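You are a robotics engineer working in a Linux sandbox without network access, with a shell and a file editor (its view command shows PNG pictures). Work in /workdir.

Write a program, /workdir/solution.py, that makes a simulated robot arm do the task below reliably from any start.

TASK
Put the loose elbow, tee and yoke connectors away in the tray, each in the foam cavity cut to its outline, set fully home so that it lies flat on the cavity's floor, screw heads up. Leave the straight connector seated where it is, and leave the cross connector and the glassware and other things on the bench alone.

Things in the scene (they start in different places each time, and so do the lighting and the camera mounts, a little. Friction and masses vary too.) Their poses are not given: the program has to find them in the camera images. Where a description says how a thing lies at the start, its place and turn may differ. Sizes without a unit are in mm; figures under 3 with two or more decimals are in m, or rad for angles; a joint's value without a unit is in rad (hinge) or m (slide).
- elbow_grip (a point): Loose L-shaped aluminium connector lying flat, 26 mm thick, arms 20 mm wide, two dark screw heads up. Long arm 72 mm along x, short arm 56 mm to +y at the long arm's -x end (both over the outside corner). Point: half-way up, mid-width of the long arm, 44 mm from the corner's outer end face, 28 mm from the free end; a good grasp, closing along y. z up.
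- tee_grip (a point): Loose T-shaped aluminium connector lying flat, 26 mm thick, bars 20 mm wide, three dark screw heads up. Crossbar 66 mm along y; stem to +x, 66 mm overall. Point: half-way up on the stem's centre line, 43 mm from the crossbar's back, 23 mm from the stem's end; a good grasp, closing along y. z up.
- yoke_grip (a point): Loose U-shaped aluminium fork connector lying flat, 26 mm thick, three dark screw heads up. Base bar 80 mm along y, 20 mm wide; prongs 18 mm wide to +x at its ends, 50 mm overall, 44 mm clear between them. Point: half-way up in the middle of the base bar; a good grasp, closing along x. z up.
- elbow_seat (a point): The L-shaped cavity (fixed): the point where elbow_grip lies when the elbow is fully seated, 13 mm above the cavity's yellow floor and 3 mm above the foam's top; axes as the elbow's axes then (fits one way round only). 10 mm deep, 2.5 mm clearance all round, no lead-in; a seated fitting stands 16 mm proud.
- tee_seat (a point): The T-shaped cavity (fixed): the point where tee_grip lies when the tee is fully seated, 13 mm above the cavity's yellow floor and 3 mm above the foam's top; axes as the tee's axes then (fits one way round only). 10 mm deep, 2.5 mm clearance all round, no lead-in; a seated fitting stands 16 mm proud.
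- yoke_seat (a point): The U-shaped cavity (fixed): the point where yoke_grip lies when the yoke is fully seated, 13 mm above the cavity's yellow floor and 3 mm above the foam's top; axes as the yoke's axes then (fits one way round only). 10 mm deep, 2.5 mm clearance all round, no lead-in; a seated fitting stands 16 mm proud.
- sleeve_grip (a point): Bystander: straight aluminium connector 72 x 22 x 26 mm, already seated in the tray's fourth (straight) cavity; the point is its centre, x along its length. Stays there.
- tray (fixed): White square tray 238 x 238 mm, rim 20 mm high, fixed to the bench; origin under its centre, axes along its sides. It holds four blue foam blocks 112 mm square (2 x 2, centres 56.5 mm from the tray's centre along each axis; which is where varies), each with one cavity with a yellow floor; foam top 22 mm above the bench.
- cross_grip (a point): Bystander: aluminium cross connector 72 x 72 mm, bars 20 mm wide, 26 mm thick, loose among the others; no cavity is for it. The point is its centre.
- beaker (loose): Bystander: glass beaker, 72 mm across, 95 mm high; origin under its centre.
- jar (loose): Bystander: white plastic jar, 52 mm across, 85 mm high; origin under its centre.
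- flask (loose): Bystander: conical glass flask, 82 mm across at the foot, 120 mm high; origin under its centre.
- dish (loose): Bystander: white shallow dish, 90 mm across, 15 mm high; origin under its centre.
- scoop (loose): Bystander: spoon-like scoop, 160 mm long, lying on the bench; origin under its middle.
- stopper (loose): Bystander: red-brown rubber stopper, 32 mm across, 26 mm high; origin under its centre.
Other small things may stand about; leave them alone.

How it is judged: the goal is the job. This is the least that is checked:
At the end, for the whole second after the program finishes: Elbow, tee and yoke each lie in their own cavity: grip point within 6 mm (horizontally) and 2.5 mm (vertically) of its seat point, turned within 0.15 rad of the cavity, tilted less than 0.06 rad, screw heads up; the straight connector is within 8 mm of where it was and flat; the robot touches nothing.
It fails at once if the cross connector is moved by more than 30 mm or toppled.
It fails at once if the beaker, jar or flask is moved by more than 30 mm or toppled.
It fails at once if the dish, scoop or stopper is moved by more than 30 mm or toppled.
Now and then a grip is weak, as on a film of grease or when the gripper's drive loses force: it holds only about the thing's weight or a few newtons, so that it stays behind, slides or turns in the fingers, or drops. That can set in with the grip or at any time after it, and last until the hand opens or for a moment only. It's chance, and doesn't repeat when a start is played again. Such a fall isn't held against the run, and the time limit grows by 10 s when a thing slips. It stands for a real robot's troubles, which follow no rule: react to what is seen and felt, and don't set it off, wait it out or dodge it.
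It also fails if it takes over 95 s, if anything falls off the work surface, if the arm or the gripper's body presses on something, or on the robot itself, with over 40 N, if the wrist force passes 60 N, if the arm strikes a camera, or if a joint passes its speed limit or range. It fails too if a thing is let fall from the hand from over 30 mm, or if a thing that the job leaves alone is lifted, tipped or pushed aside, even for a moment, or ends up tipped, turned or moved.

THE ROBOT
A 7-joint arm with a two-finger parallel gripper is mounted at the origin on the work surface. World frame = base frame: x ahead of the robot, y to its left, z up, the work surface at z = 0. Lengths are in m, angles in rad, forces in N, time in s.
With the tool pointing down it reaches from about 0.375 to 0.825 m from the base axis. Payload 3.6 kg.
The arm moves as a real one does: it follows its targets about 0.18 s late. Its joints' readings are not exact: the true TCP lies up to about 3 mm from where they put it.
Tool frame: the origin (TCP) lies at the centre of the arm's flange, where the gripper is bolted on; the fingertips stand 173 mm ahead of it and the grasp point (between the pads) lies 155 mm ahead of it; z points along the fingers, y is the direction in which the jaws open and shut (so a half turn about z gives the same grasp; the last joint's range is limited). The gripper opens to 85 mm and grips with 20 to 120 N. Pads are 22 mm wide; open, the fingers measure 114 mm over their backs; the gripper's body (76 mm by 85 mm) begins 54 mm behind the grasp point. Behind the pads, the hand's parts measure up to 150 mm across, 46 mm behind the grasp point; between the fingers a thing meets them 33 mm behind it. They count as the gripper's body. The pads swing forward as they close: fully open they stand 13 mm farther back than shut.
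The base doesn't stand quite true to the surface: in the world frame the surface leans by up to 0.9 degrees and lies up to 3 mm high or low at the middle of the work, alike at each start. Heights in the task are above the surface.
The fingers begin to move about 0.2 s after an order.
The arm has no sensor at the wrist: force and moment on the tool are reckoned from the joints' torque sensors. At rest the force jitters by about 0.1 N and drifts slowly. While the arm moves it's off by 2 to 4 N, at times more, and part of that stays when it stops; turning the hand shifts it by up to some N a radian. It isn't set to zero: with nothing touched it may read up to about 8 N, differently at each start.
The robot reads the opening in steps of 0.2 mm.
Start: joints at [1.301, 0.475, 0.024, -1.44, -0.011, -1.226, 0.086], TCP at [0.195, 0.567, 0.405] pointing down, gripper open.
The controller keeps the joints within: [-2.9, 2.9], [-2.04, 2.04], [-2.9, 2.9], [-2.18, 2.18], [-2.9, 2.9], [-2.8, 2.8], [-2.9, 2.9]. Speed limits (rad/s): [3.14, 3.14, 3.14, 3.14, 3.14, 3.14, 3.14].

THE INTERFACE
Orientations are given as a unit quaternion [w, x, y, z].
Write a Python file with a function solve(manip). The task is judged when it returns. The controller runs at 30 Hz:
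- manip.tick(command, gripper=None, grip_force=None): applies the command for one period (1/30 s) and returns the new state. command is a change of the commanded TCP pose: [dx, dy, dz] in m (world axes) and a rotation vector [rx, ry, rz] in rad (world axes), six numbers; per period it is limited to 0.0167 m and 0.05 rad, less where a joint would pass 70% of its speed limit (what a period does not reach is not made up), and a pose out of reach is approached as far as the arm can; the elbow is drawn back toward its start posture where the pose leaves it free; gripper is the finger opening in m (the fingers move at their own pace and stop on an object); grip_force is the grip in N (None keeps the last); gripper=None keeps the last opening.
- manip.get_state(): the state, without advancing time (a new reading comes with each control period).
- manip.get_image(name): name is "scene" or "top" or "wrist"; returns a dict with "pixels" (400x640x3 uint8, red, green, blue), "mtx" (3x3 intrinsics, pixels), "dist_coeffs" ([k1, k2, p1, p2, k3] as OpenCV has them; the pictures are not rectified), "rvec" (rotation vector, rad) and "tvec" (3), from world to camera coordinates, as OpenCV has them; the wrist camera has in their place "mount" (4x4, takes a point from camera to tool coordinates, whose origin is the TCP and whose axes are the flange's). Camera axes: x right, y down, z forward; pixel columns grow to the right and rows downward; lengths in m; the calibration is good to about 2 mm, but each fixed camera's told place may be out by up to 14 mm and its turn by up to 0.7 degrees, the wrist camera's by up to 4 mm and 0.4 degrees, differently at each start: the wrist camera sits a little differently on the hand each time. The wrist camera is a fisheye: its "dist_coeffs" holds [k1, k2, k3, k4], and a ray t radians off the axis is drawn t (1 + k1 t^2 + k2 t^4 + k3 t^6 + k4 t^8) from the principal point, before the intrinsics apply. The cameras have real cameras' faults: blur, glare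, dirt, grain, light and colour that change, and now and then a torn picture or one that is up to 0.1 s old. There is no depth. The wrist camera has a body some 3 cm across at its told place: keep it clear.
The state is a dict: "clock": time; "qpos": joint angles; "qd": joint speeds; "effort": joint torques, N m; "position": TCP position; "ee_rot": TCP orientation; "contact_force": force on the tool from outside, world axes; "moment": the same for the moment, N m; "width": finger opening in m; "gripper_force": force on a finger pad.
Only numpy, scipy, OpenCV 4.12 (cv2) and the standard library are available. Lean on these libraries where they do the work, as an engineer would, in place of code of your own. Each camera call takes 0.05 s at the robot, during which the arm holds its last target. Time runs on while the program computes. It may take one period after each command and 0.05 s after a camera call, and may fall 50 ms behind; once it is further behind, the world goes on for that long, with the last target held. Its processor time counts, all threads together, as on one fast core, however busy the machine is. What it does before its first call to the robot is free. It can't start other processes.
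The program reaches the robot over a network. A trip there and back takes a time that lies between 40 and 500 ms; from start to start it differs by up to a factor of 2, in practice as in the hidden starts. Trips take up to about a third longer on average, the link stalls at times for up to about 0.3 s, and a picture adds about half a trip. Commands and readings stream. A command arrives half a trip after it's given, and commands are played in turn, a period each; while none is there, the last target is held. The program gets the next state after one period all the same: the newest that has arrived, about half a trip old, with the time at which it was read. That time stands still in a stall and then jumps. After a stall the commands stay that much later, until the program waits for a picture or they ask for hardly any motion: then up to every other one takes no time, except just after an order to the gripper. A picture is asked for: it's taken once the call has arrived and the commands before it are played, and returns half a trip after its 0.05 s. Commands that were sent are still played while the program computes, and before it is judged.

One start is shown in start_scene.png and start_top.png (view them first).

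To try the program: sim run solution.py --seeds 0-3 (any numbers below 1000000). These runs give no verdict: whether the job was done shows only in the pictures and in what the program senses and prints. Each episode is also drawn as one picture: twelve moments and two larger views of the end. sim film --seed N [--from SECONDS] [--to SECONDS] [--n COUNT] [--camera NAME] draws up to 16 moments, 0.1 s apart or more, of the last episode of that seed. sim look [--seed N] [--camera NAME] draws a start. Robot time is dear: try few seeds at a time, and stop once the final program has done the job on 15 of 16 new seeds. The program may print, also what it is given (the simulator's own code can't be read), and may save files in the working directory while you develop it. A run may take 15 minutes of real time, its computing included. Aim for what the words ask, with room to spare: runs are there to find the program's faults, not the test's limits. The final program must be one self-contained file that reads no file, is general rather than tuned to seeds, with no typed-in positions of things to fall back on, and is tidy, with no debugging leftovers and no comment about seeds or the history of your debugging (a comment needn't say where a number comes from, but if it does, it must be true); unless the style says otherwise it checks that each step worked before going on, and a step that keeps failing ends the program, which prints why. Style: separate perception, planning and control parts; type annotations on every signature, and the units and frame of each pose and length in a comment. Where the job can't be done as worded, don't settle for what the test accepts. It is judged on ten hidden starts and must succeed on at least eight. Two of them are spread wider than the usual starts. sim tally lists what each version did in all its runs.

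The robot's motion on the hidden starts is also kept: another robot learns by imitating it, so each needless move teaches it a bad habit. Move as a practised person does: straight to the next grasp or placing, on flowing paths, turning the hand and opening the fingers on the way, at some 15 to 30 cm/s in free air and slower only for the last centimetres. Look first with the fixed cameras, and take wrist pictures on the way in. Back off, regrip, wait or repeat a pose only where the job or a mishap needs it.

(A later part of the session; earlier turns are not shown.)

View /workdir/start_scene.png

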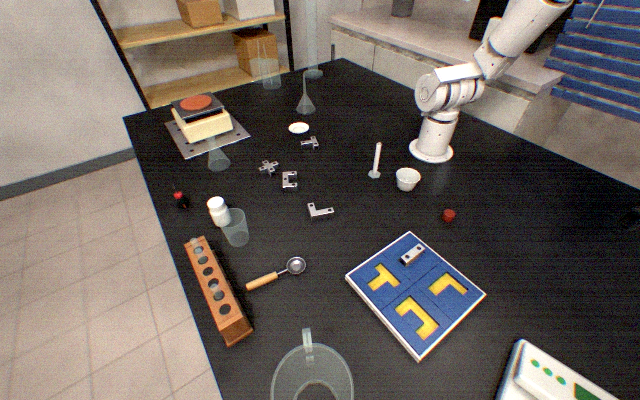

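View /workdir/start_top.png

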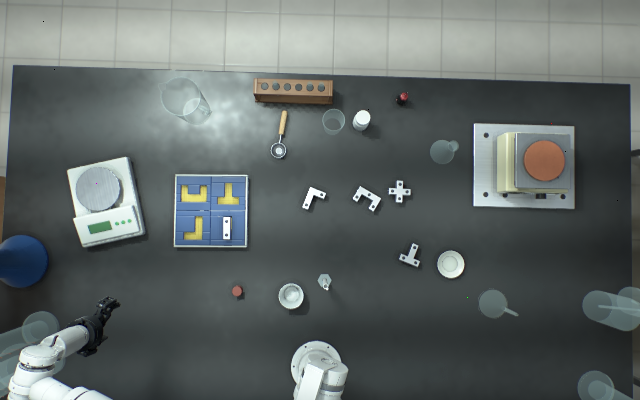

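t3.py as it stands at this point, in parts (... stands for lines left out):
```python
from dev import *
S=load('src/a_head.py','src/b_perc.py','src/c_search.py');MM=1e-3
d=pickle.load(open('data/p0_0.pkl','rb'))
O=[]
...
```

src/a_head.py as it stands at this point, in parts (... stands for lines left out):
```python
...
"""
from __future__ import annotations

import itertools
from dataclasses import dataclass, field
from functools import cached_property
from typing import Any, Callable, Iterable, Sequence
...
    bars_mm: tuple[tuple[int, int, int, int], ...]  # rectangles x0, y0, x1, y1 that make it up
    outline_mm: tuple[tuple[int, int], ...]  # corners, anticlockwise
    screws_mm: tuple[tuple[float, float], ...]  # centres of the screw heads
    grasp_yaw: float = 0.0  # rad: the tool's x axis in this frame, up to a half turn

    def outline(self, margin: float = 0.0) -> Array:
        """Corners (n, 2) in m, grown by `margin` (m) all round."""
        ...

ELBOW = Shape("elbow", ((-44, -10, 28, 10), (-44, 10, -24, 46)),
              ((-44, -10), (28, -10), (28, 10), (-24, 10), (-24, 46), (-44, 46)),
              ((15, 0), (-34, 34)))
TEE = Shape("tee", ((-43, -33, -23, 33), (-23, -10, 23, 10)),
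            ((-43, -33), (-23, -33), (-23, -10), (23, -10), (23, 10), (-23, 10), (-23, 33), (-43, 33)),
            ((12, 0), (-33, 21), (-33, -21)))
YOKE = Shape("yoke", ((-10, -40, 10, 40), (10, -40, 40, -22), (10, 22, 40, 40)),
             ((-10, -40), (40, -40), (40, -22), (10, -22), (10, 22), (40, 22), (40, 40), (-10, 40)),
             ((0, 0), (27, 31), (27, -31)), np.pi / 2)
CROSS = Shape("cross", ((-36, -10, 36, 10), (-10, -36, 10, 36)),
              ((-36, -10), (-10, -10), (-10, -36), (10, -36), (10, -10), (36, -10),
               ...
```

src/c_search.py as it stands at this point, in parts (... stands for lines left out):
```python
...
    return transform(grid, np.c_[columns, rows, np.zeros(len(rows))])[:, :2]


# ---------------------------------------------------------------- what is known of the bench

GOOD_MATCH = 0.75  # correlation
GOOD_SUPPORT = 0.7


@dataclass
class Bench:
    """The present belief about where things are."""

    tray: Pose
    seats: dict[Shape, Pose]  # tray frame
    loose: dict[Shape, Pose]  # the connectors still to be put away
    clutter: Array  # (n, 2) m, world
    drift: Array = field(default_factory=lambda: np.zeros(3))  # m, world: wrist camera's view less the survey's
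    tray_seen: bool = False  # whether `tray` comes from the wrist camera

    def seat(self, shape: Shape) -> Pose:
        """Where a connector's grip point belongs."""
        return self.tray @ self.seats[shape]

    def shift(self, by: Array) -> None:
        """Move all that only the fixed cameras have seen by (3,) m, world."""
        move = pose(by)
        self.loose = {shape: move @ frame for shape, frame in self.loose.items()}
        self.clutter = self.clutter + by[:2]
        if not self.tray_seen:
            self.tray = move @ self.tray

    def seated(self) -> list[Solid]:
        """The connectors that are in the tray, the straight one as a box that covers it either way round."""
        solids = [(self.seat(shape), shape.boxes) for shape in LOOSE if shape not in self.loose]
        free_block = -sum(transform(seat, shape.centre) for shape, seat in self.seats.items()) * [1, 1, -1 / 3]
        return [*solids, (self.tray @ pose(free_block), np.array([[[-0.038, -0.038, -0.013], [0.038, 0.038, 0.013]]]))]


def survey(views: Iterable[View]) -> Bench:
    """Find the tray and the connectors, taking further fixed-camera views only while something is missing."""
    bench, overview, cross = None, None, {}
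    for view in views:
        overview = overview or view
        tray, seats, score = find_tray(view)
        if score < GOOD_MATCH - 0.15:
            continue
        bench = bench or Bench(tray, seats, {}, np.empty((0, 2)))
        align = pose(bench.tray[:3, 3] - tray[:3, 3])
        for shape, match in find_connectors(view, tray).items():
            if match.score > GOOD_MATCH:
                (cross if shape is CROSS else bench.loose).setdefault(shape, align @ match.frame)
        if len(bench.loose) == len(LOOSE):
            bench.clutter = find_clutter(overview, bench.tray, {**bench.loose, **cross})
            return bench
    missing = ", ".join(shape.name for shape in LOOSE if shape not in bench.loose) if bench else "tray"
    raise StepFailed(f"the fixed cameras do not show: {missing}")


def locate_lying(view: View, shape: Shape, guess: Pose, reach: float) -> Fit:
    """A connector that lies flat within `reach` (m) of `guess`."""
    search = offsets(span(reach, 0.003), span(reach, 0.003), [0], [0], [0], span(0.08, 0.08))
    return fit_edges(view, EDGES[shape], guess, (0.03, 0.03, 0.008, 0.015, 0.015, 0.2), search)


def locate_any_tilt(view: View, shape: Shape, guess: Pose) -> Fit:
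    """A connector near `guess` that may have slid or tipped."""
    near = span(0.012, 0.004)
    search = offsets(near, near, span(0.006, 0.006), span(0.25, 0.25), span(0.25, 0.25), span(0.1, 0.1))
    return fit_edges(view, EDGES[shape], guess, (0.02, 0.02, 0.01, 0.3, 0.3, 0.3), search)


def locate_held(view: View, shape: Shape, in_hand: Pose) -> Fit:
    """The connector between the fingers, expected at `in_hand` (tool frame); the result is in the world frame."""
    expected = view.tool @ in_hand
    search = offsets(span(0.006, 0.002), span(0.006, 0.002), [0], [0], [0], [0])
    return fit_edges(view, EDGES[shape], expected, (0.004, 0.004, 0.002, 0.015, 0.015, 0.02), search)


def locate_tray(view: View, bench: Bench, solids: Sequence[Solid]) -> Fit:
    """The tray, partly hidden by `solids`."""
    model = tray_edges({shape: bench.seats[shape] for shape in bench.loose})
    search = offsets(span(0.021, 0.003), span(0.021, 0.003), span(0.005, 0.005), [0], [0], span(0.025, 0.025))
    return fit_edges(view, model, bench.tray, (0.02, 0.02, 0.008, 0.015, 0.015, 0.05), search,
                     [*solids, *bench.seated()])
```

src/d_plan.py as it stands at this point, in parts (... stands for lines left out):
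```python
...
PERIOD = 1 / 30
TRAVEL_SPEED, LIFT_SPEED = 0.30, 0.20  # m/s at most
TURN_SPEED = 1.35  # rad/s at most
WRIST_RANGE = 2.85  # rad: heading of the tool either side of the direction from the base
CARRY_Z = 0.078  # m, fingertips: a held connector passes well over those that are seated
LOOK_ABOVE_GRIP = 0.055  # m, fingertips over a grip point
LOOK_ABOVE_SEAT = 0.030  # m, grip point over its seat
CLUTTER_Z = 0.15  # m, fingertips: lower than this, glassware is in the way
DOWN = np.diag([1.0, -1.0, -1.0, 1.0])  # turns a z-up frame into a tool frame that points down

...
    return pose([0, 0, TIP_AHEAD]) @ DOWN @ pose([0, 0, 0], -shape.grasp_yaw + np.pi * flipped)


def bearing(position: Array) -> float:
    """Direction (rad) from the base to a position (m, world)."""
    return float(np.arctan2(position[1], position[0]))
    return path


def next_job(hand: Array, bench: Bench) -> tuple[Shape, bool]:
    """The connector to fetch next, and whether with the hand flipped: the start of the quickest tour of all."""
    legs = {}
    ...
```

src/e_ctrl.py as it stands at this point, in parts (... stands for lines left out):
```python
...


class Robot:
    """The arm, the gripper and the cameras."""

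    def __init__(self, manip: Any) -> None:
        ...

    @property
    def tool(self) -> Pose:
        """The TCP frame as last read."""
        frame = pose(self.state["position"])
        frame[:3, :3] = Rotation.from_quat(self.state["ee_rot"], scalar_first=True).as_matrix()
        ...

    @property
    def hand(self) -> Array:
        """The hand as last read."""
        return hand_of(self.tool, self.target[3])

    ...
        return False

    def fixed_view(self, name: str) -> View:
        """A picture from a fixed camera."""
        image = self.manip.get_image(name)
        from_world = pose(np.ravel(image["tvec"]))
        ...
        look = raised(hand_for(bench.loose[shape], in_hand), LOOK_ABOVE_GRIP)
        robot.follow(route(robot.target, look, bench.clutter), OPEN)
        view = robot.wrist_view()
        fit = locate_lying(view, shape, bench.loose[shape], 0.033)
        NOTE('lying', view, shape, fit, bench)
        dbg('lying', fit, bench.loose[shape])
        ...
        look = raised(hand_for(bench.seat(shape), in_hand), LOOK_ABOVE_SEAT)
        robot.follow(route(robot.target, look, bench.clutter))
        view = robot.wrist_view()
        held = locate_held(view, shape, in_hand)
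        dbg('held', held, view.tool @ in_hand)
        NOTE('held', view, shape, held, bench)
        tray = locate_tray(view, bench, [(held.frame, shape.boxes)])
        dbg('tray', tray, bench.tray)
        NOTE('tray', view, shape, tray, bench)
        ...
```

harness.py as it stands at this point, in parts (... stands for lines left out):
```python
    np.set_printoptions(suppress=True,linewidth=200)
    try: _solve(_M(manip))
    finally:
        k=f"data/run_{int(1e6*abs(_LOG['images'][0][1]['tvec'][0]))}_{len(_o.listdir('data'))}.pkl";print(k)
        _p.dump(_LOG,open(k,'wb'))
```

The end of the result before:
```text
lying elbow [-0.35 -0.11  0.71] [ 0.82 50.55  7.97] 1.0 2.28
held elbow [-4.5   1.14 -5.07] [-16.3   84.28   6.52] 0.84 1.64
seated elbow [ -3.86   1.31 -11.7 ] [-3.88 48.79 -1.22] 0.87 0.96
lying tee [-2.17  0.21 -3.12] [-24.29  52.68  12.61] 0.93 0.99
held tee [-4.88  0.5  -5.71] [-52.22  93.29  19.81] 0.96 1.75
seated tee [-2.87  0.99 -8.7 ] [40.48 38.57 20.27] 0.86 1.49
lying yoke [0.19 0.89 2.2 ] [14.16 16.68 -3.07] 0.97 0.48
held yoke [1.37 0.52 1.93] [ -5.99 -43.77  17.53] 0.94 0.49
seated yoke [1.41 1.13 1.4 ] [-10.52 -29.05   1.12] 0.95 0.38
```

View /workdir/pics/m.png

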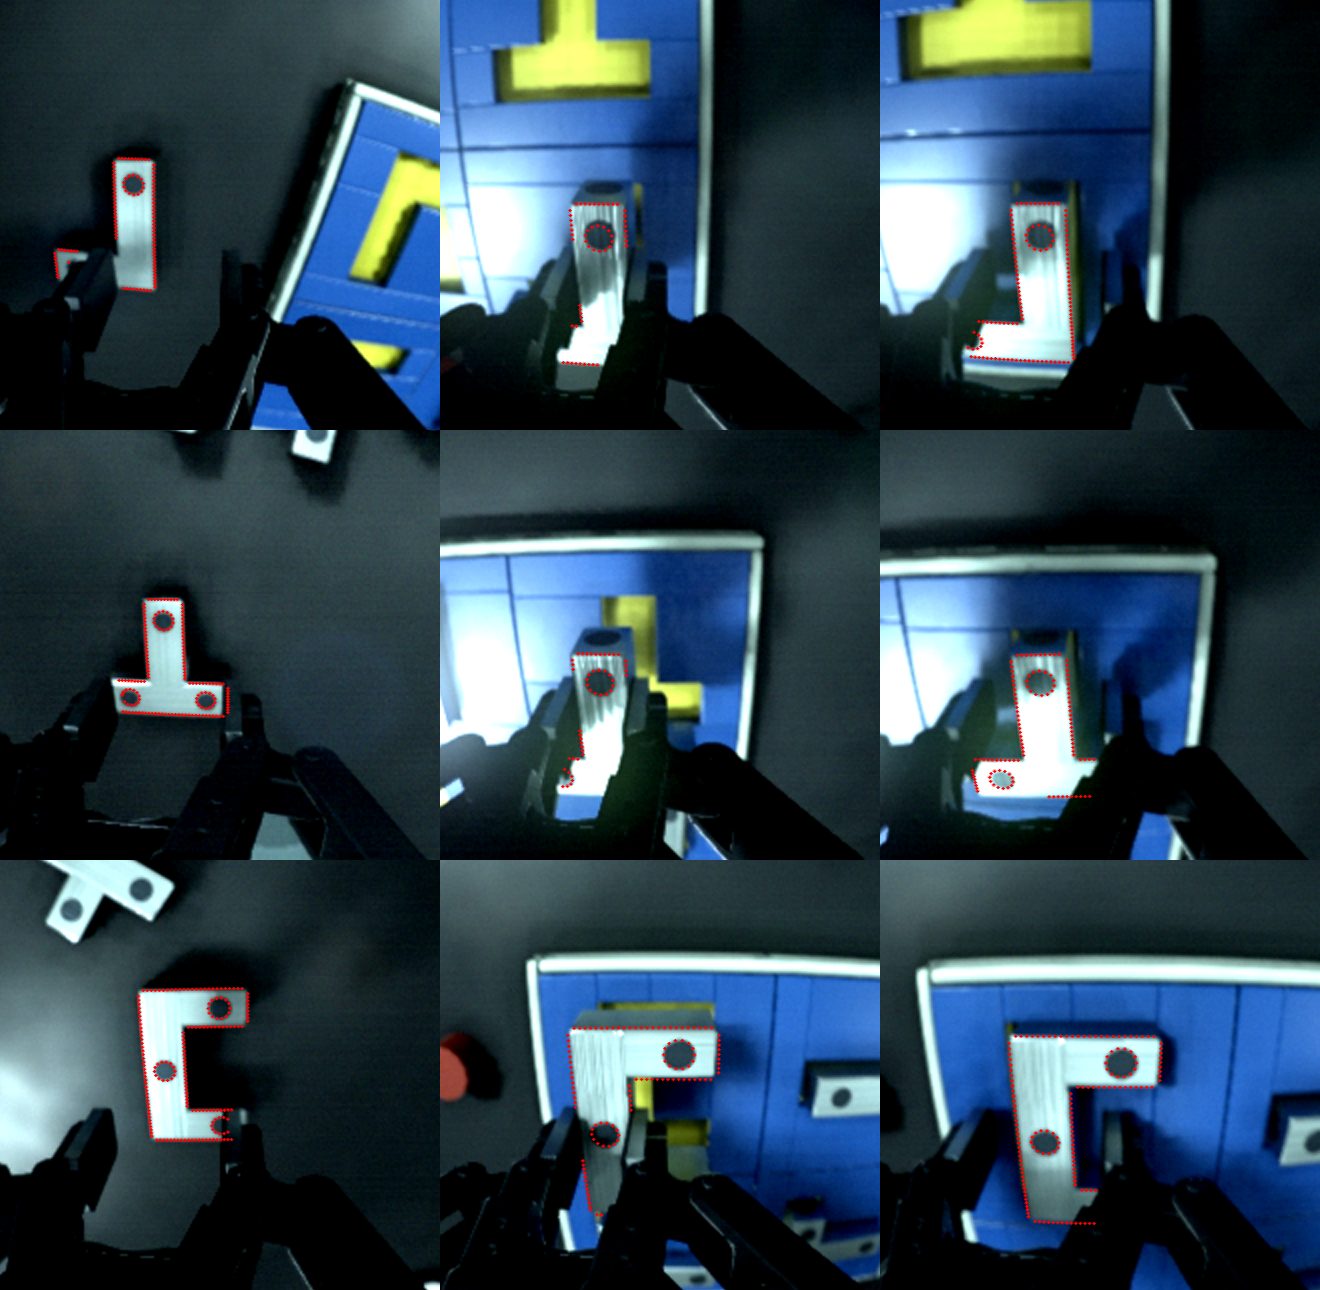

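```bash
cd /workdir; python3 - <<'E'
s=open('src/a_head.py').read()
s=s.replace("    grasp_yaw: float = 0.0  # rad: the tool's x axis in this frame, up to a half turn\n",
"    grasps: tuple[tuple[float, float, float], ...] = ()  # best first: x, y (mm), heading of the tool's x (rad)\n")
s=s.replace("((15, 0), (-34, 34)))","((15, 0), (-34, 34)), ((0, 0, 0), (14, 0, 0), (-34, 32, np.pi / 2)))")
s=s.replace("((12, 0), (-33, 21), (-33, -21)))","((12, 0), (-33, 21), (-33, -21)), ((0, 0, 0), (-33, 29, np.pi / 2), (-33, -29, np.pi / 2)))")
s=s.replace("(27, -31)), np.pi / 2)","(27, -31)), ((0, 0, np.pi / 2), (29, 31, 0), (29, -31, 0)))")
open('src/a_head.py','w').write(s)

s=open('src/c_search.py').read()
s=s[:s.index('# ---------------------------------------------------------------- what is known')]
s+='''# ---------------------------------------------------------------- what is known of the bench

GOOD_MATCH = 0.72  # correlation
GOOD_SUPPORT = 0.7


@dataclass
class Bench:
    """The present belief about where things are."""

    tray: Pose
    seats: dict[Shape, Pose]  # tray frame
    lying: dict[Shape, Pose]  # the connectors that are not in a cavity, the cross among them
    clutter: Array  # (n, 2) m, world
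    registered: bool = False  # whether the survey has been lined up with the wrist camera

    @property
    def to_do(self) -> list[Shape]:
        """The connectors still to be put away."""
        return [shape for shape in LOOSE if shape in self.lying]

    def seat(self, shape: Shape) -> Pose:
        """Where a connector's grip point belongs."""
        return self.tray @ self.seats[shape]

    def connectors(self, but: Shape) -> dict[Shape, Pose]:
        """Where all the other connectors are, seated or not."""
        spare_block = -sum(transform(seat, shape.centre) for shape, seat in self.seats.items())[:2]
        straight = pose([*spare_block, FLOOR_Z + THICKNESS / 2], yaw_of(self.seats[ELBOW]))
        frames = {STRAIGHT: self.tray @ straight, **{shape: self.seat(shape) for shape in LOOSE}, **self.lying}
        return {shape: frame for shape, frame in frames.items() if shape is not but}

    def solids(self, but: Shape) -> list[Solid]:
        """The bodies of all the other connectors."""
        return [(frame, shape.boxes) for shape, frame in self.connectors(but).items()]

    def sighted(self, shape: Shape, frame: Pose) -> None:
        """Record where the wrist camera sees a connector; the first time, shift the whole survey to agree."""
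        if not self.registered:
            shift = pose(frame[:3, 3] - self.lying[shape][:3, 3])
            self.lying = {other: shift @ place for other, place in self.lying.items()}
            self.tray, self.clutter, self.registered = shift @ self.tray, self.clutter + shift[:2, 3], True
        self.lying[shape] = frame


def survey(views: Iterable[View]) -> Bench:
    """Find the tray and the connectors; the first view is from above, the rest are taken only if needed."""
    bench, overview = None, None
    for view in views:
        overview = overview or view
        tray, seats, score = find_tray(view)
        if score < GOOD_MATCH:
            continue
        bench = bench or Bench(tray, seats, {}, np.empty((0, 2)))
        align = pose(bench.tray[:3, 3] - tray[:3, 3])
        for shape, match in find_connectors(view, tray).items():
            if match.score > GOOD_MATCH:
                bench.lying.setdefault(shape, align @ match.frame)
        if len(bench.to_do) == len(LOOSE):
            bench.clutter = find_clutter(overview, bench.tray, bench.lying)
            return bench
    missing = ", ".join(shape.name for shape in LOOSE if shape not in bench.lying) if bench else "tray"
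    raise StepFailed(f"the fixed cameras do not show the {missing}")


def locate_lying(view: View, shape: Shape, guess: Pose) -> Fit:
    """A connector that lies as at `guess`, but up to some 3 cm from there."""
    search = offsets(span(0.036, 0.003), span(0.036, 0.003), [0], [0], [0], span(0.08, 0.08))
    tilt = 0.015 if tilt_of(guess) < 0.06 else 0.1
    return fit_edges(view, EDGES[shape], guess, (0.03, 0.03, 0.008, tilt, tilt, 0.2), search)


def locate_near(view: View, shape: Shape, expected: Pose, height_sigma: float) -> Fit:
    """A connector within a few mm of `expected`, whose height is known to `height_sigma` (m)."""
    search = offsets(span(0.006, 0.002), span(0.006, 0.002), [0], [0], [0], [0])
    return fit_edges(view, EDGES[shape], expected, (0.004, 0.004, height_sigma, 0.008, 0.008, 0.02), search)


def locate_held(view: View, shape: Shape, in_hand: Pose) -> Fit:
    """The connector between the fingers, expected at `in_hand` (tool frame); the result is in the world frame."""
    expected = view.tool @ in_hand
    rough = locate_near(view, shape, expected, 0.001)
    view.jaw_shift += float((np.linalg.inv(view.tool) @ rough.frame - in_hand)[1, 3])
    return locate_near(view, shape, expected, 0.001)


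def locate_tray(view: View, bench: Bench, solids: Sequence[Solid]) -> Fit:
    """The tray, partly hidden by `solids`."""
    model = tray_edges({shape: bench.seats[shape] for shape in bench.to_do})
    search = offsets(span(0.021, 0.003), span(0.021, 0.003), span(0.006, 0.006), [0], [0], span(0.025, 0.025))
    return fit_edges(view, model, bench.tray, (0.02, 0.02, 0.008, 0.015, 0.015, 0.05), search, solids)


def locate_stray(view: View, bench: Bench, shape: Shape, near: Array, reach: float) -> Pose | None:
    """A connector that lies screw heads up, flat or not, within `reach` (m) of `near` (m, world), if it shows."""
    others = [transform(frame, other.centre) for other, frame in bench.connectors(shape).items()]
    nudges, tilts = span(0.006, 0.003), span(0.3, 0.15)
    search = offsets(nudges, nudges, span(0.006, 0.006), tilts, tilts, [0])
    matches = [match for height in (0.0, FLOOR_Z + 5 * MM)
               for match in find_connector(view, shape, near, (reach, reach), bench.tray[2, 3] + height + THICKNESS / 2)
               if np.linalg.norm((others - transform(match.frame, shape.centre))[:, :2], axis=1).min() > 0.02]
    fits = []
    for match in sorted(matches, key=lambda match: -match.score)[:3]:
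        fit = fit_edges(view, EDGES[shape], match.frame, (0.02, 0.02, 0.015, 0.2, 0.2, 0.2), search)
        if fit.support > GOOD_SUPPORT and match.score > GOOD_MATCH - 0.15 and screws_show(view, shape, fit.frame):
            fits.append((fit.support + match.score, fit.frame))
    return max(fits, key=lambda pair: pair[0])[1] if fits else None


def screws_show(view: View, shape: Shape, frame: Pose) -> bool:
    """Whether the screw heads are seen where they should be on a connector at `frame`."""
    edges = EDGES[shape].visible(view, frame, view.hand)
    screws = edges[edges.group == 1]
    if not len(screws):
        return False
    outside, inside = view.sample(transform(frame, screws.points[:, None] + [[-2.5 * MM], [2.5 * MM]]
                                            * screws.normals[:, None]), screws.channel).T
    return bool(np.mean(inside < 0.9 * outside) > 0.6)


def is_seated(frame: Pose, seat: Pose) -> bool:
    """Whether a connector seen whole at `frame` lies in the cavity at `seat`."""
    offset = np.linalg.inv(seat) @ frame
    return bool(np.linalg.norm(offset[:2, 3]) < 5 * MM and offset[2, 3] < 4.5 * MM
                and tilt_of(offset) < 0.09 and abs(yaw_of(offset)) < 0.12)


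'''
open('src/c_search.py','w').write(s)

s=open('src/d_plan.py').read()
s=s.replace("""WRIST_RANGE = 2.85""","WRIST_RANGE = 2.9")
a=s.index('CARRY_Z =');b=s.index('CLUTTER_Z =')
s=s[:a]+'''OPENING = 0.044  # m between the fingers, round a 20 mm bar
GRASP_DEPTH = 0.001  # m, fingertips below a connector's mid-height
CARRY_Z = 0.085  # m, fingertips: a held connector passes well over those that are seated
LOOK_ABOVE_GRASP, LOOK_BEHIND_GRASP = 0.060, 0.025  # m: from there the fingers hide little of the connector
LOOK_ABOVE_SEAT = 0.040  # m: even a connector that has swung down in the fingers clears the foam
'''+s[b:]
a=s.index('def grip(');b=s.index('def bearing')
s=s[:a]+'''def lookout(hand: Array, height: float, behind: float) -> Array:
    """A hand `height` (m) higher and drawn back by `behind` (m), which brings the camera further over the spot."""
    return hand + [-behind * np.cos(hand[3]), -behind * np.sin(hand[3]), height, 0, 0, 0]


def grips(shape: Shape) -> list[Pose]:
    """The connector's frame in the tool frame for each way of holding it, best first, two per grasp."""
    return [pose([0, 0, TIP_AHEAD]) @ DOWN @ np.linalg.inv(pose([x * MM, y * MM, -GRASP_DEPTH], heading + flip))
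            for x, y, heading in shape.grasps for flip in (0, np.pi)]


'''+s[b:]
a=s.index('def next_job')
s=s[:a]+'''def within_wrist_range(hand: Array) -> Array:
    """The hand with its heading limited to what the last joint reaches."""
    limited = hand.copy()
    limited[3] = np.clip(hand[3], bearing(hand) - WRIST_RANGE, bearing(hand) + WRIST_RANGE)
    return limited


def finger_room(hand: Array, bench: Bench, shape: Shape) -> float:
    """The gap (m) between the open fingers of a hand at `shape` and whatever else reaches up to them."""
    tops = [(frame @ pose([0, 0, THICKNESS / 2]), other.outline()) for other, frame in bench.connectors(shape).items()]
    tops.append((bench.tray @ pose([0, 0, FOAM_Z - 5 * MM]), FOAM.outline(TRAY_HALF - FOAM_HALF)))
    points = [bench.clutter]
    for frame, corners in tops:
        if frame[2, 3] > hand[2]:
            points.append(along_polygon(corners, 4 * MM)[0] @ frame[:2, :2].T + frame[:2, 3])
    local = np.abs((np.vstack(points) - hand[:2]) @ pose([0, 0, 0], hand[3])[:2, :2])
    return float((local - [0.011, OPENING / 2 + 0.008]).max(1).min(initial=np.inf))


def next_job(hand: Array, bench: Bench, shapes: Sequence[Shape]) -> tuple[Shape, Pose]:
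    """Which of `shapes` to fetch next, and its frame in the tool frame: the start of the quickest tour."""
    options = {}
    for shape in shapes:
        jobs = []
        for rank, in_hand in enumerate(grips(shape)):
            pick, place = hand_for(bench.lying[shape], in_hand), hand_for(bench.seat(shape), in_hand)
            strain = [abs(h - within_wrist_range(h))[3] for h in (pick, place)]
            squeeze = max(0.0, 0.006 - finger_room(pick, bench, shape))
            cost = travel_time(pick, place) + 6 * (rank > 1) + 20 * strain[0] + 200 * strain[1] + 1500 * squeeze  # s
            jobs.append((cost, pick, place, shape, in_hand))
        options[shape] = sorted(jobs, key=lambda job: job[0])[:2]

    def duration(tour: Sequence[tuple]) -> float:
        starts = [hand, *(place for _, _, place, _, _ in tour)]
        return sum(travel_time(start, pick) + cost for start, (cost, pick, *_) in zip(starts, tour))

    tours = (tour for order in itertools.permutations(shapes) for tour in itertools.product(*map(options.get, order)))
    return min(tours, key=duration)[0][3:]


def laying_arc(rest: Array, shape: Shape, in_hand: Pose) -> Array:
    """A path that ends at the hand `rest` and lays flat a connector that has swung down between the pads.

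    It circles the spot where the lower edge of the heavy end belongs, starting right above it.
    """
    corners = transform(in_hand, np.c_[shape.outline(), np.zeros(len(shape.outline_mm))])[:, 0]
    overhang = corners.max() + corners.min()  # m along the tool's x, towards the heavy end
    heavy_end = np.sign(overhang) * np.abs(corners).max() if abs(overhang) > 5 * MM else 0.0
    pivot_height = 0.019  # m, the middle of the pads' hold over the connector's underside
    radius, last = np.hypot(heavy_end, pivot_height), np.arctan2(abs(heavy_end), pivot_height)
    angles = last * ease(clock(2.0)[:, 0] / 2.0, 0.25)
    return np.array([lookout(rest, radius * np.cos(a) - pivot_height,
                             np.sign(heavy_end) * radius * np.sin(a) - heavy_end) for a in angles])


'''
open('src/d_plan.py','w').write(s)
E
cat > src/e_ctrl.py <<'E'
# ======================================================================================
# Control
# ======================================================================================

GRIP_FORCE, LIGHT_GRIP = 40.0, 20.0  # N
EMPTY_WIDTH = 0.012  # m: fingers closer than this hold nothing
TOUCH_FORCE, BUMP_FORCE = 5.0, 12.0  # N upwards, over what was felt in free air
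MAX_LEAD = 0.005  # m that a downward target may run ahead of the reading, which bounds the contact force
TRIES = 4  # of any one step


class Mishap(Exception):
    """The connector is not where it should be, and has to be found again."""

    def __init__(self, what: str, near: Array) -> None:
        """`near` (m, world) is where to look for it."""
        super().__init__(what)
        self.near = near


class Robot:
    """The arm, the gripper and the cameras."""

    def __init__(self, manip: Any) -> None:
        self.manip = manip
        self.states: deque[dict[str, Any]] = deque([manip.get_state()], maxlen=30)
        self.target = hand_of(self.tool, bearing(self.states[-1]["position"]))  # the hand last commanded

    @property
    def tool(self) -> Pose:
        """The TCP frame as last read."""
        frame = pose(self.states[-1]["position"])
        frame[:3, :3] = Rotation.from_quat(self.states[-1]["ee_rot"], scalar_first=True).as_matrix()
        return frame

    @property
    def hand(self) -> Array:
        """The hand as last read."""
        return hand_of(self.tool, self.target[3])

    @property
    def width(self) -> float:
        """The finger opening (m)."""
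        return self.states[-1]["width"]

    @property
    def squeeze(self) -> float:
        """The force (N) on a finger pad."""
        return self.states[-1]["gripper_force"]

    @property
    def upward_force(self) -> float:
        """The force (N) on the tool along the world's z, sensor offset included."""
        return self.states[-1]["contact_force"][2]

    @property
    def usual_force(self) -> float:
        """What `upward_force` (N) has mostly read over the last second."""
        return float(np.median([state["contact_force"][2] for state in self.states]))

    def is_empty(self) -> bool:
        """Whether the fingers have closed on nothing."""
        return self.width < EMPTY_WIDTH

    def is_bumping(self) -> bool:
        """Whether the tool has just come down on something."""
        return self.upward_force - self.usual_force > BUMP_FORCE

    def is_steady(self) -> bool:
        """Whether the TCP is near its target and has all but stopped."""
        then, now = self.states[max(-4, -len(self.states))], self.states[-1]
        moved = np.linalg.norm(now["position"] - then["position"])
        return moved < 0.025 * (now["clock"] - then["clock"]) and np.linalg.norm((self.hand - self.target)[:3]) < 0.008

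    def step(self, target: Array, opening: float | None = None, force: float = GRIP_FORCE) -> None:
        """Command a hand for one period, and optionally a finger opening (m) with its force (N)."""
        old, new = tool_pose(self.target), tool_pose(target)
        turn = Rotation.from_matrix(new[:3, :3] @ old[:3, :3].T).as_rotvec()
        self.states.append(self.manip.tick(np.r_[new[:3, 3] - old[:3, 3], turn], gripper=opening,
                                           grip_force=None if opening is None else force))
        self.target = target.copy()

    def follow(self, path: Array, opening: float | None = None) -> None:
        """Play a path, setting the fingers to `opening` (m) on the way."""
        for i, target in enumerate(path):
            self.step(target, opening if i == 0 else None)

    def follow_unless(self, path: Array, trouble: Callable[[], bool]) -> bool:
        """Play a path; if `trouble` turns up, brake along it and return False."""
        for i, target in enumerate(path):
            self.step(target)
            if trouble():
                if not self.is_bumping():
                    self.follow(path[np.minimum(i + np.cumsum([1, 1, 1, 0, 1, 0, 0]), len(path) - 1)])
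                return False
        return True

    def hold_until(self, done: Callable[[], bool], timeout: float) -> bool:
        """Keep the target until `done`, for `timeout` (s) at most."""
        for _ in clock(timeout):
            if done():
                return True
            self.step(self.target)
        return done()

    def back_off(self, height: float) -> None:
        """Take the load off at once, and rise by `height` (m) from where the hand is."""
        self.step(raised(self.target, float(np.clip((self.hand - self.target)[2], 0, 0.015))))
        self.follow(swoop(self.target, raised(self.target, height), timing(height / LIFT_SPEED)[0], 1.0))

    def let_go(self) -> None:
        """Open the fingers where the hand is."""
        self.step(self.target, OPENING)
        if not self.hold_until(lambda: self.width > 0.026, 3.0):
            raise StepFailed("the fingers do not open")

    def fixed_view(self, name: str) -> View:
        """A picture from a fixed camera."""
        image = self.manip.get_image(name)
        from_world = pose(np.ravel(image["tvec"]))
        from_world[:3, :3] = cv2.Rodrigues(np.asarray(image["rvec"]))[0]
        return View(image["pixels"], image["mtx"], image["dist_coeffs"], np.linalg.inv(from_world))

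    def wrist_view(self) -> View:
        """A picture from the wrist camera, taken once the arm has caught up enough for its pose to be known."""
        self.hold_until(self.is_steady, 1.2)
        before = self.hand
        image = self.manip.get_image("wrist")
        self.states.append(self.manip.get_state())
        astray = self.hand - self.target
        if np.linalg.norm(astray[:3]) > 0.012 or abs(astray[3]) > 0.04:  # the controller cut a command short
            self.target = self.hand
        tool = tool_pose(0.3 * before + 0.7 * self.hand)
        return View(image["pixels"], image["mtx"], image["dist_coeffs"], tool @ image["mount"], tool, self.width)


def pick(robot: Robot, bench: Bench, shape: Shape, grip: Pose) -> Pose:
    """Take hold of a connector so that it is at `grip` (tool frame); returns where it is in the tool frame."""
    look = lookout(hand_for(bench.lying[shape], grip), LOOK_ABOVE_GRASP, LOOK_BEHIND_GRASP)
    look[4:] = 0
    robot.follow(route(robot.target, within_wrist_range(look), bench.clutter), OPENING)
    for _ in range(2):
        fit = locate_lying(robot.wrist_view(), shape, bench.lying[shape])
        if fit.support > GOOD_SUPPORT:
            break
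    else:
        raise Mishap("is not where it was seen", bench.lying[shape][:3, 3])
    bench.sighted(shape, fit.frame)

    grasp = within_wrist_range(hand_for(fit.frame, grip, look[3]))
    duration = max(1.0, 0.5 + 2 * travel_time(robot.target, grasp) / 0.6)
    if not robot.follow_unless(swoop(robot.target, grasp, duration, 0.6), robot.is_bumping):
        robot.back_off(0.02)
        raise Mishap("was met by a fingertip", fit.frame[:3, 3])
    for _ in range(2):
        robot.step(grasp, 0.0)
        robot.hold_until(lambda: robot.squeeze > GRIP_FORCE / 2 or robot.is_empty(), 1.3)
        if robot.squeeze > GRIP_FORCE / 2 and EMPTY_WIDTH < robot.width < 0.024:
            slack = (np.linalg.inv(robot.tool) @ fit.frame - grip)[:3, 3]
            return pose(slack * [1, 0, 1]) @ grip  # the pads centre it and square it up
        missed = robot.is_empty() or robot.width > 0.024
        robot.let_go()
        if missed:
            break
    raise Mishap("was not gripped firmly", fit.frame[:3, 3])


def carry(robot: Robot, bench: Bench, goal: Array) -> None:
    """Take the held connector to the hand `goal`."""
    if not robot.follow_unless(route(robot.target, goal, bench.clutter), robot.is_empty):
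        raise Mishap("slipped out of the fingers", robot.states[-12]["position"])


def press_home(robot: Robot, home: Array) -> float:
    """Lower the held connector towards the hand `home` until it touches; returns how far above (m) that was."""
    mouth = FOAM_Z - FLOOR_Z
    approach = swoop(robot.target, raised(home, mouth + 0.004), max(0.7, 0.5 + 4 * travel_time(robot.target, home)), 0.6)
    if not robot.follow_unless(approach, robot.is_bumping):
        return float((robot.hand - home)[2])
    free_air: list[float] = []
    for time in clock(4.0)[:, 0]:
        error = robot.hand - home
        free_air.append(robot.upward_force)
        if free_air[-1] - np.median(free_air) > TOUCH_FORCE or error[2] < -0.006 or robot.is_empty():
            break
        speed = 0.018 if error[2] > 0.005 else 0.009
        if error[2] > mouth and np.linalg.norm(error[:2]) > 0.0013 and time < 0.9:  # not yet over the cavity
            speed = 0.0
        target = raised(robot.target, -np.clip(MAX_LEAD - (robot.hand - robot.target)[2], 0, speed * PERIOD))
        if time > 0.2 and error[2] > mouth - 0.002:
            target[:2] -= 1.2 * PERIOD * error[:2]
        robot.step(target)
    return float(error[2])


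def lay_down(robot: Robot, bench: Bench, shape: Shape, in_hand: Pose) -> None:
    """Put a connector that has moved in the fingers back where it was taken from, and let go."""
    arc = laying_arc(within_wrist_range(hand_for(bench.lying[shape], in_hand)), shape, in_hand)
    carry(robot, bench, raised(arc[0], 0.014))
    robot.step(robot.target, 0.0, LIGHT_GRIP)
    robot.hold_until(robot.is_steady, 1.0)
    free_air, above = robot.usual_force, 0.014
    for hand in [*[arc[0]] * 25, *arc, *[arc[-1]] * 10]:  # the height gives way to what is felt
        above = max(0.0, above + PERIOD * float(np.clip(0.0025 * (robot.upward_force - free_air - 7), -0.015, 0.04)))
        robot.step(raised(hand, above))
    robot.let_go()


def place(robot: Robot, bench: Bench, shape: Shape, in_hand: Pose) -> None:
    """Carry the held connector, at `in_hand` (tool frame), to its cavity, seat it, let go and check."""
    look = raised(hand_for(bench.seat(shape), in_hand), LOOK_ABOVE_SEAT)
    carry(robot, bench, look)
    doubts = 0
    for _ in range(TRIES):
        view = robot.wrist_view()
        if robot.is_empty():
            raise Mishap("slipped out of the fingers", robot.hand[:3])
        held = locate_held(view, shape, in_hand)
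        slid = (np.linalg.inv(view.tool) @ held.frame - in_hand)[0, 3]
        if held.support < GOOD_SUPPORT or abs(slid) > 0.004:
            doubts += 1
            if doubts == 2:
                break
            continue
        tray = locate_tray(view, bench, [(held.frame, shape.boxes), *bench.solids(shape)])
        if tray.support < 0.5:
            continue
        bench.tray = tray.frame
        seen_in_hand = np.linalg.inv(view.tool) @ held.frame
        home = hand_for(bench.seat(shape), seen_in_hand, look[3])
        height = press_home(robot, home)
        if robot.is_empty():
            raise Mishap("slipped out of the fingers", home[:3])
        if height < 0.005:
            robot.step(raised(robot.target, max(0.0, (robot.hand - robot.target)[2] - 0.0015)))
            robot.let_go()
            check_seated(robot, bench, shape, seen_in_hand, view.jaw_shift)
            return
        print(f"The {shape.name} caught {height / MM:.0f} mm above its seat; lining it up again.")
        robot.back_off(0.012)
    lay_down(robot, bench, shape, in_hand)
    raise Mishap("moved in the fingers or would not go in, and was laid down", bench.lying[shape][:3, 3])


def check_seated(robot: Robot, bench: Bench, shape: Shape, in_hand: Pose, jaw_shift: float) -> None:
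    """Check that a connector just let go shows in its seat, and where it was held (`in_hand`, tool frame).

    One that stayed on the foam and slid up the pads shows several mm (m: `jaw_shift`, as in View) off both.
    """
    view = robot.wrist_view()
    view.jaw_shift = jaw_shift
    seat, held = bench.seat(shape), view.tool @ in_hand
    fit = locate_near(view, shape, pose([0, 0, held[2, 3] - seat[2, 3]]) @ seat, 0.001)
    off_seat, off_hold = (np.linalg.norm((fit.frame - frame)[:2, 3]) for frame in (seat, held))
    if fit.support < GOOD_SUPPORT or off_seat > 0.004 or off_hold > 0.003:
        raise Mishap("may not be seated", seat[:3, 3])
    del bench.lying[shape]


def find_again(robot: Robot, bench: Bench, shape: Shape, near: Array) -> None:
    """Look round `near` (m, world) for a connector that went astray, and record where it is."""
    for height, reach in ((0.11, 0.14), (0.20, 0.25), (0.20, 0.25)):
        over = np.r_[near[:2], 0, robot.target[3], 0, 0]
        robot.follow(route(robot.target, within_wrist_range(lookout(over, height, 0.04)), bench.clutter), OPENING)
        view = robot.wrist_view()
        frame = locate_stray(view, bench, shape, near, reach)
        if frame is None:
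            continue
        bench.sighted(shape, frame)
        if over_tray(bench.tray, frame):
            tray = locate_tray(view, bench, [(frame, shape.boxes), *bench.solids(shape)])
            if tray.support > 0.5:
                bench.tray = tray.frame
            if is_seated(frame, bench.seat(shape)):
                del bench.lying[shape]
        return
    raise StepFailed(f"the {shape.name} is nowhere to be seen lying screw heads up")


def put_all_away(robot: Robot) -> None:
    """Survey the bench, then seat one connector after another."""
    bench = survey(robot.fixed_view(name) for name in ("top", "scene", "top", "scene"))
    while bench.to_do:
        shape, grip = next_job(robot.target, bench, bench.to_do)
        for _ in range(TRIES):
            try:
                place(robot, bench, shape, pick(robot, bench, shape, grip))
            except Mishap as mishap:
                print(f"The {shape.name} {mishap}; looking for it.")
                find_again(robot, bench, shape, mishap.near)
            if shape not in bench.to_do:
                print(f"The {shape.name} is seated.")
                break
            _, grip = next_job(robot.target, bench, [shape])
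        else:
            raise StepFailed(f"the {shape.name} is still not seated after {TRIES} tries")


def solve(manip: Any) -> None:
    """Do the task, or stop and say why not; either way the hand ends clear of the tray."""
    robot = Robot(manip)
    try:
        put_all_away(robot)
    except StepFailed as failure:
        print(f"Giving up: {failure}.")
    if robot.target[2] < CARRY_Z:
        robot.back_off(CARRY_Z - robot.target[2])
    robot.hold_until(robot.is_steady, 1.0)
E
sed -i 's/^import itertools/import itertools\nfrom collections import deque/; s/dataclass, field/dataclass/' src/a_head.py
cat > harness.py <<'E'

import pickle as _p, os as _o
_LOG={'ticks':[],'notes':[],'images':[]}
_B=[None];_R=[None]
def _note(tag,view,shape,fit,ref):
    b=_B[0];d=np.linalg.inv(ref)@fit.frame
    print(f"   {_R[0].states[-1]['clock']:5.1f} {tag:6s}{shape.name:6s} d {np.round(d[:3,3]*1000,1)} r {np.round(Rotation.from_matrix(d[:3,:3]).as_rotvec()*1000)} sup {fit.support:.2f} spr {fit.spread*1000:.2f}")
    _LOG['notes'].append(dict(tag=tag,view=(view.pixels,view.intrinsics,view.distortion,view.camera,view.tool,view.opening,view.jaw_shift),shape=shape.name,frame=fit.frame,ref=ref,tray=b.tray,seats={s.name:f for s,f in b.seats.items()},loose=[s.name for s in b.to_do],lying={s.name:f for s,f in b.lying.items()},tick=len(_LOG['ticks'])))
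def _wrap(name,after):
    f=globals()[name]
    def g(*a):
        r=f(*a);after(r,*a);return r
    globals()[name]=g
_S=[None]
_wrap('survey',lambda r,*a:_B.__setitem__(0,r))
_wrap('next_job',lambda r,*a:(_S.__setitem__(0,r[0]),print('  job',r[0].name,[i for i,g in enumerate(grips(r[0])) if np.allclose(g,r[1])])))
_wrap('locate_lying',lambda r,v,s,g:_note('lying',v,s,r,g))
_wrap('locate_held',lambda r,v,s,g:_note('held',v,s,r,v.tool@g))
_wrap('locate_tray',lambda r,v,b,s:_note('tray',v,_S[0],r,b.tray))
_wrap('locate_near',lambda r,v,s,e,h:v.opening>.025 and _note('seated',v,s,r,_B[0].seat(s)))
_wrap('locate_stray',lambda r,v,b,s,n,h:_note('stray',v,s,Fit(r if r is not None else pose(n),r is not None,0),b.seat(s) if r is not None and over_tray(b.tray,r) else pose(n)))
def _ph(r,robot,home):
    H=np.array([t[2]['position']+Rotation.from_quat(t[2]['ee_rot'],scalar_first=True).apply([0,0,TIP_AHEAD])-home[:3] for t in _LOG['ticks'][-100:]])*1000
    i=np.argmin(abs(H[:,2]-10.3));print(f'         touch {r*1000:.1f} mouth err {H[i,:2].round(1)} end {H[-1,:2].round(1)} q7 {robot.states[-1]["qpos"][6]:.2f}')
    _LOG.setdefault('press',[]).append((len(_LOG['ticks']),home,r))
_wrap('press_home',_ph)
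_init=Robot.__init__
def _i(s,m): _init(s,m);_R[0]=s
Robot.__init__=_i
class _M:
    def __init__(s,m): s.m=m
    def get_state(s): return s.m.get_state()
    def tick(s,c,gripper=None,grip_force=None):
        r=s.m.tick(c,gripper=gripper,grip_force=grip_force);_LOG['ticks'].append((np.array(c),gripper,r));return r
    def get_image(s,n):
        a=s.m.get_state();i=s.m.get_image(n);_LOG['images'].append((n,i,a,s.m.get_state(),len(_LOG['ticks'])));return i
_solve=solve
def solve(manip):
    np.set_printoptions(suppress=True,linewidth=200)
    try: _solve(_M(manip))
    finally:
        k=f"data/run_{int(1e6*abs(_LOG['images'][0][1]['tvec'][0]))}_{len(_o.listdir('data'))}.pkl";print(k)
        _p.dump(_LOG,open(k,'wb'))
E
cat > build.sh <<'E'
cd /workdir; cat src/[a-e]_*.py > solution.py; cat solution.py harness.py > trial.py
E
sh build.sh; sim run trial.py --seeds 2-5
```

```text
seed 2: ran (41.36 s, 0.82 s of it while the program computed)
  peaks (forces smoothed over 0.04 s; joint_speed as a share of its limit): {'wrist_N': 18.48, 'joint_speed': 0.52}
  printed:
      job tee [0]
         5.0 lying tee    d [  0.  -13.6  -0.7] r [  5.  23. -47.] sup 0.99 spr 0.40
         9.6 held  tee    d [ 0.1 -0.9  0.4] r [  0.   6. -18.] sup 0.98 spr 0.56
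         9.6 tray  tee    d [-4.6 -9.4  7.5] r [ 5. 15.  3.] sup 0.77 spr 0.25
             touch -1.3 mouth err [-1.5 -0.9] end [0.4 0.3] q7 0.84
        13.0 seatedtee    d [-0.6  0.5 -2.5] r [  2.  -9. -10.] sup 0.89 spr 0.46
    The tee is seated.
      job yoke [0]
        16.0 lying yoke   d [1.1 0.5 2.2] r [-26.  -6. -23.] sup 0.97 spr 0.23
        21.9 held  yoke   d [0.7 1.9 0.4] r [-13.  -2.   6.] sup 0.95 spr 0.30
        21.9 tray  yoke   d [ 4.9 -3.7  0.2] r [ -9. -27.   3.] sup 0.74 spr 0.24
             touch -0.2 mouth err [0.3 0.6] end [ 0.7 -0. ] q7 -0.49
        25.2 seatedyoke   d [ 0.9 -0.1 -1.7] r [ 0. -4. -2.] sup 0.93 spr 0.27
    The yoke is seated.
      job elbow [0]
        29.0 lying elbow  d [-6.1  2.1 -1.3] r [-13.  14.  54.] sup 1.00 spr 0.61
        34.7 held  elbow  d [-0.7 -0.1  0.6] r [1. 8. 1.] sup 0.95 spr 0.54
        34.7 tray  elbow  d [-4.3  4.7 -2. ] r [22. 10. -4.] sup 0.92 spr 0.19
             touch -1.3 mouth err [-0.5  1. ] end [0.2 0.4] q7 1.00
        38.8 seatedelbow  d [-0.1  0.4 -2.6] r [ 1.  2. 10.] sup 0.84 spr 0.51
    The elbow is seated.
    data/run_7262_6.pkl
seed 3: ran (36.88 s, 1.09 s of it while the program computed)
  peaks (forces smoothed over 0.04 s; joint_speed as a share of its limit): {'wrist_N': 19.97, 'joint_speed': 0.32}
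  printed:
      job tee [0]
         4.8 lying tee    d [-15.4   2.3  -1.5] r [ 21.  15. -35.] sup 0.98 spr 0.54
         9.2 held  tee    d [1.8 0.  0.9] r [1. 7. 8.] sup 0.86 spr 0.53
         9.2 tray  tee    d [-3.6 -3.3  9.2] r [18. -9.  3.] sup 0.82 spr 0.09
             touch -2.4 mouth err [-0.5 -0.2] end [0.1 0. ] q7 0.30
        12.5 seatedtee    d [ 0.4 -0.1 -1.9] r [ 3.  8. -8.] sup 0.88 spr 0.46
    The tee is seated.
      job elbow [0]
        15.1 lying elbow  d [ 1.8 -1.   4.7] r [10.  1. 60.] sup 0.96 spr 0.46
        19.1 held  elbow  d [ 1.3  0.2 -0.1] r [ 0.  2. -7.] sup 0.88 spr 0.52
        19.1 tray  elbow  d [ 2.1 -1.5  4.2] r [-31.  10.  10.] sup 0.82 spr 0.27
             touch -6.3 mouth err [-0.3 -0.1] end [-0.7 -0.2] q7 0.23
        22.9 seatedelbow  d [-0.7 -0.4 -6.8] r [ 4.  4. 19.] sup 0.97 spr 0.46
    The elbow is seated.
      job yoke [1]
        25.6 lying yoke   d [-0.3  2.2  2.7] r [  8.  -5. -24.] sup 1.00 spr 0.28
        30.4 held  yoke   d [ 0.2 -0.2  0.7] r [ 9.  2. -1.] sup 0.77 spr 0.35
        30.4 tray  yoke   d [-0.3  2.9 -6.6] r [ 30. -14.  -8.] sup 0.93 spr 0.13
             touch 0.7 mouth err [-0.6  0.2] end [-0.1 -0. ] q7 1.95
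        33.5 seatedyoke   d [ 0.1  0.5 -1.8] r [-1.  1. -8.] sup 0.69 spr 0.30
    The yoke may not be seated; looking for it.
        35.2 stray yoke   d [ 0.2  1.1 -3.1] r [51. -2.  6.] sup 1.00 spr 0.00
        35.2 tray  yoke   d [ 0.5  0.8 -0.9] r [ 0. -1. -1.] sup 0.93 spr 0.15
    The yoke is seated.
    data/run_17340_4.pkl
seed 4: ran (39.93 s, 0.81 s of it while the program computed)
  peaks (forces smoothed over 0.04 s; joint_speed as a share of its limit): {'wrist_N': 23.29, 'joint_speed': 0.35}
  printed:
      job yoke [1]
         5.5 lying yoke   d [ 9.1 -8.3 -3.9] r [  3.  -3. -20.] sup 1.00 spr 0.27
        10.1 held  yoke   d [-0.5 -1.1  0.3] r [ 4.  1. -4.] sup 0.88 spr 0.29
        10.1 tray  yoke   d [-4.9  0.2  8.7] r [30. 11. 19.] sup 0.73 spr 0.19
             touch -0.4 mouth err [-0.6  0.3] end [-0.1 -0. ] q7 2.09
        13.6 seatedyoke   d [ 0.7 -0.9 -1. ] r [-5. -2.  9.] sup 0.97 spr 0.25
    The yoke is seated.
      job tee [0]
        16.6 lying tee    d [-4.9  0.4  0.3] r [-7. 22.  2.] sup 0.93 spr 0.46
        22.1 held  tee    d [-0.4 -0.2  0.5] r [  0.   3. -20.] sup 0.98 spr 0.55
        22.1 tray  tee    d [-2.9  1.8 -1.2] r [-21. -10.  -4.] sup 0.93 spr 0.20
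             touch -2.3 mouth err [0.3 0.1] end [0.4 0.1] q7 0.69
        25.8 seatedtee    d [ 0.5 -0.  -2.4] r [  1.  -6. -20.] sup 0.83 spr 0.50
    The tee is seated.
      job elbow [1]
        28.0 lying elbow  d [ 2.7 -0.5  3.5] r [ 2. -8. 10.] sup 1.00 spr 0.25
        33.5 held  elbow  d [-1.8 -0.1  0.5] r [ 1. -5. -2.] sup 0.90 spr 0.25
        33.5 tray  elbow  d [ 2.5 -1.3 -5.4] r [17.  4.  4.] sup 0.82 spr 0.42
             touch 3.5 mouth err [-0.3  1.4] end [ 0.3 -0.6] q7 -2.28
        36.9 seatedelbow  d [0.4 0.  3.5] r [ -1. -12.   9.] sup 0.90 spr 0.25
    The elbow is seated.
    data/run_30595_5.pkl
seed 5: ran (97.3 s, 1.27 s of it while the program computed)
  peaks (forces smoothed over 0.04 s; joint_speed as a share of its limit): {'wrist_N': 16.9, 'joint_speed': 0.34}
  printed:
      job elbow [0]
         5.8 lying elbow  d [ 2.9  6.  -0.7] r [-8. 17. 28.] sup 0.98 spr 0.52
        11.3 held  elbow  d [ 0.4 -0.8 -0.1] r [  1.   6. -17.] sup 0.85 spr 0.54
        11.3 tray  elbow  d [-9.8 -1.1  5.2] r [13.  8. 13.] sup 0.87 spr 0.42
             touch 1.5 mouth err [-0.3 -0.7] end [0.3 0.1] q7 0.87
        14.7 seatedelbow  d [ 1.3 -0.   1.2] r [  1.   0. -12.] sup 0.92 spr 0.49
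    The elbow is seated.
      job yoke [0]
        17.8 lying yoke   d [-1.  -5.7  2.1] r [20. 10. 44.] sup 0.99 spr 0.29
        22.4 held  yoke   d [ 1.2 -0.2 -0.8] r [-2. -4.  2.] sup 0.89 spr 0.31
        22.4 tray  yoke   d [0.4 1.7 1.5] r [ 6. -6. -3.] sup 0.97 spr 0.08
             touch -2.6 mouth err [0.2 0.4] end [0.4 0.3] q7 -0.65
        26.3 seatedyoke   d [ 0.   0.6 -3.3] r [-4. -5. -6.] sup 0.91 spr 0.29
    The yoke is seated.
      job tee [1]
        29.7 lying tee    d [-4.2 -3.1 -1.2] r [ 1. -1.  1.] sup 1.00 spr 0.28
        34.9 held  tee    d [-0.5  1.5 -2.6] r [ 3. -8. 12.] sup 0.76 spr 0.29
        34.9 tray  tee    d [-3.8 -1.1 -0.7] r [11.  3.  2.] sup 0.90 spr 0.41
             touch 8.0 mouth err [0.3 0.6] end [0.6 0.6] q7 -2.12
    The tee caught 8 mm above its seat; lining it up again.
        38.4 held  tee    d [-0.5  1.5 -2.7] r [ 4. -9. 10.] sup 0.76 spr 0.29
        38.4 tray  tee    d [ 0.2 -0.  -0.5] r [-7. -1. -1.] sup 0.89 spr 0.38
             touch 8.7 mouth err [-0.4 -0.2] end [-0.2 -0.2] q7 -2.15
    The tee caught 9 mm above its seat; lining it up again.
        42.0 held  tee    d [-0.5  1.6 -2.5] r [ 4. -9. 12.] sup 0.77 spr 0.29
        42.0 tray  tee    d [ 0.2  0.1 -0.1] r [ 0. -5.  0.] sup 0.91 spr 0.37
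             touch 9.4 mouth err [-2.2 -1.6] end [-0.1 -0.2] q7 -2.15
    The tee caught 9 mm above its seat; lining it up again.
        45.6 held  tee    d [-0.5  1.5 -2.6] r [ 4. -9. 11.] sup 0.76 spr 0.29
        45.6 tray  tee    d [-0.1  0.   0.5] r [ 2. -2. -0.] sup 0.91 spr 0.37
             touch 8.6 mouth err [-0.5  0.2] end [ 0.  -0.2] q7 -2.15
    The tee caught 9 mm above its seat; lining it up again.
    The tee moved in the fingers or would not go in, and was laid down; looking for it.
        57.2 stray tee    d [2.2 0.4 0.3] r [  33.  -30. -938.] sup 1.00 spr 0.00
      job tee [1]
        58.8 lying tee    d [-0.7  0.8  0.4] r [-7.  5.  4.] sup 1.00 spr 0.29
        64.0 held  tee    d [-1.2  1.5 -2.4] r [ 2. -6. 12.] sup 0.71 spr 0.31
        64.0 tray  tee    d [-0.3 -0.  -0.1] r [0. 3. 1.] sup 0.91 spr 0.41
             touch 9.9 mouth err [-0.2  0.2] end [-0.   0.2] q7 -2.12
    The tee caught 10 mm above its seat; lining it up again.
        67.2 held  tee    d [-1.1  1.6 -2.9] r [ 5. -8. 11.] sup 0.74 spr 0.30
        67.2 tray  tee    d [ 0.3 -0.1 -0.1] r [ 2. -0. -0.] sup 0.89 spr 0.38
             touch 9.3 mouth err [-0.3  0. ] end [-0.1 -0.1] q7 -2.14
    The tee caught 9 mm above its seat; lining it up again.
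        70.6 held  tee    d [-1.2  1.5 -2.5] r [ 4. -7. 10.] sup 0.72 spr 0.31
        70.6 tray  tee    d [-0.1  0.1  0.3] r [-2.  2.  0.] sup 0.90 spr 0.37
             touch 9.5 mouth err [-0.3 -0.2] end [-0.  -0.2] q7 -2.15
    The tee caught 10 mm above its seat; lining it up again.
        74.1 held  tee    d [-1.4  1.5 -2.2] r [ 3. -6. 11.] sup 0.68 spr 0.31
    The tee moved in the fingers or would not go in, and was laid down; looking for it.
        82.6 stray tee    d [2.3 4.  0.2] r [  54.  -26. -922.] sup 1.00 spr 0.00
      job tee [1]
        84.2 lying tee    d [ 1.5 -2.   0.4] r [-9. -0. -4.] sup 1.00 spr 0.32
        89.5 held  tee    d [ 0.4  0.9 -0.7] r [-1. -2. 18.] sup 0.99 spr 0.25
        89.5 tray  tee    d [-0.1 -0.   0.1] r [ 3. -4.  0.] sup 0.92 spr 0.41
             touch -2.8 mouth err [-0.3  0.2] end [0.5 0.6] q7 -2.13
        94.6 seatedtee    d [ 0.3  0.8 -2.7] r [-6. -6. 14.] sup 0.98 spr 0.24
    The tee is seated.
    data/run_26804_7.pkl
seed 2 drawn, picture: /workdir/pics/film_7_2.png
seed 3 drawn, picture: /workdir/pics/film_7_3.png
seed 4 drawn, picture: /workdir/pics/film_7_4.png
seed 5 drawn, picture: /workdir/pics/film_7_5.png
4 run
```

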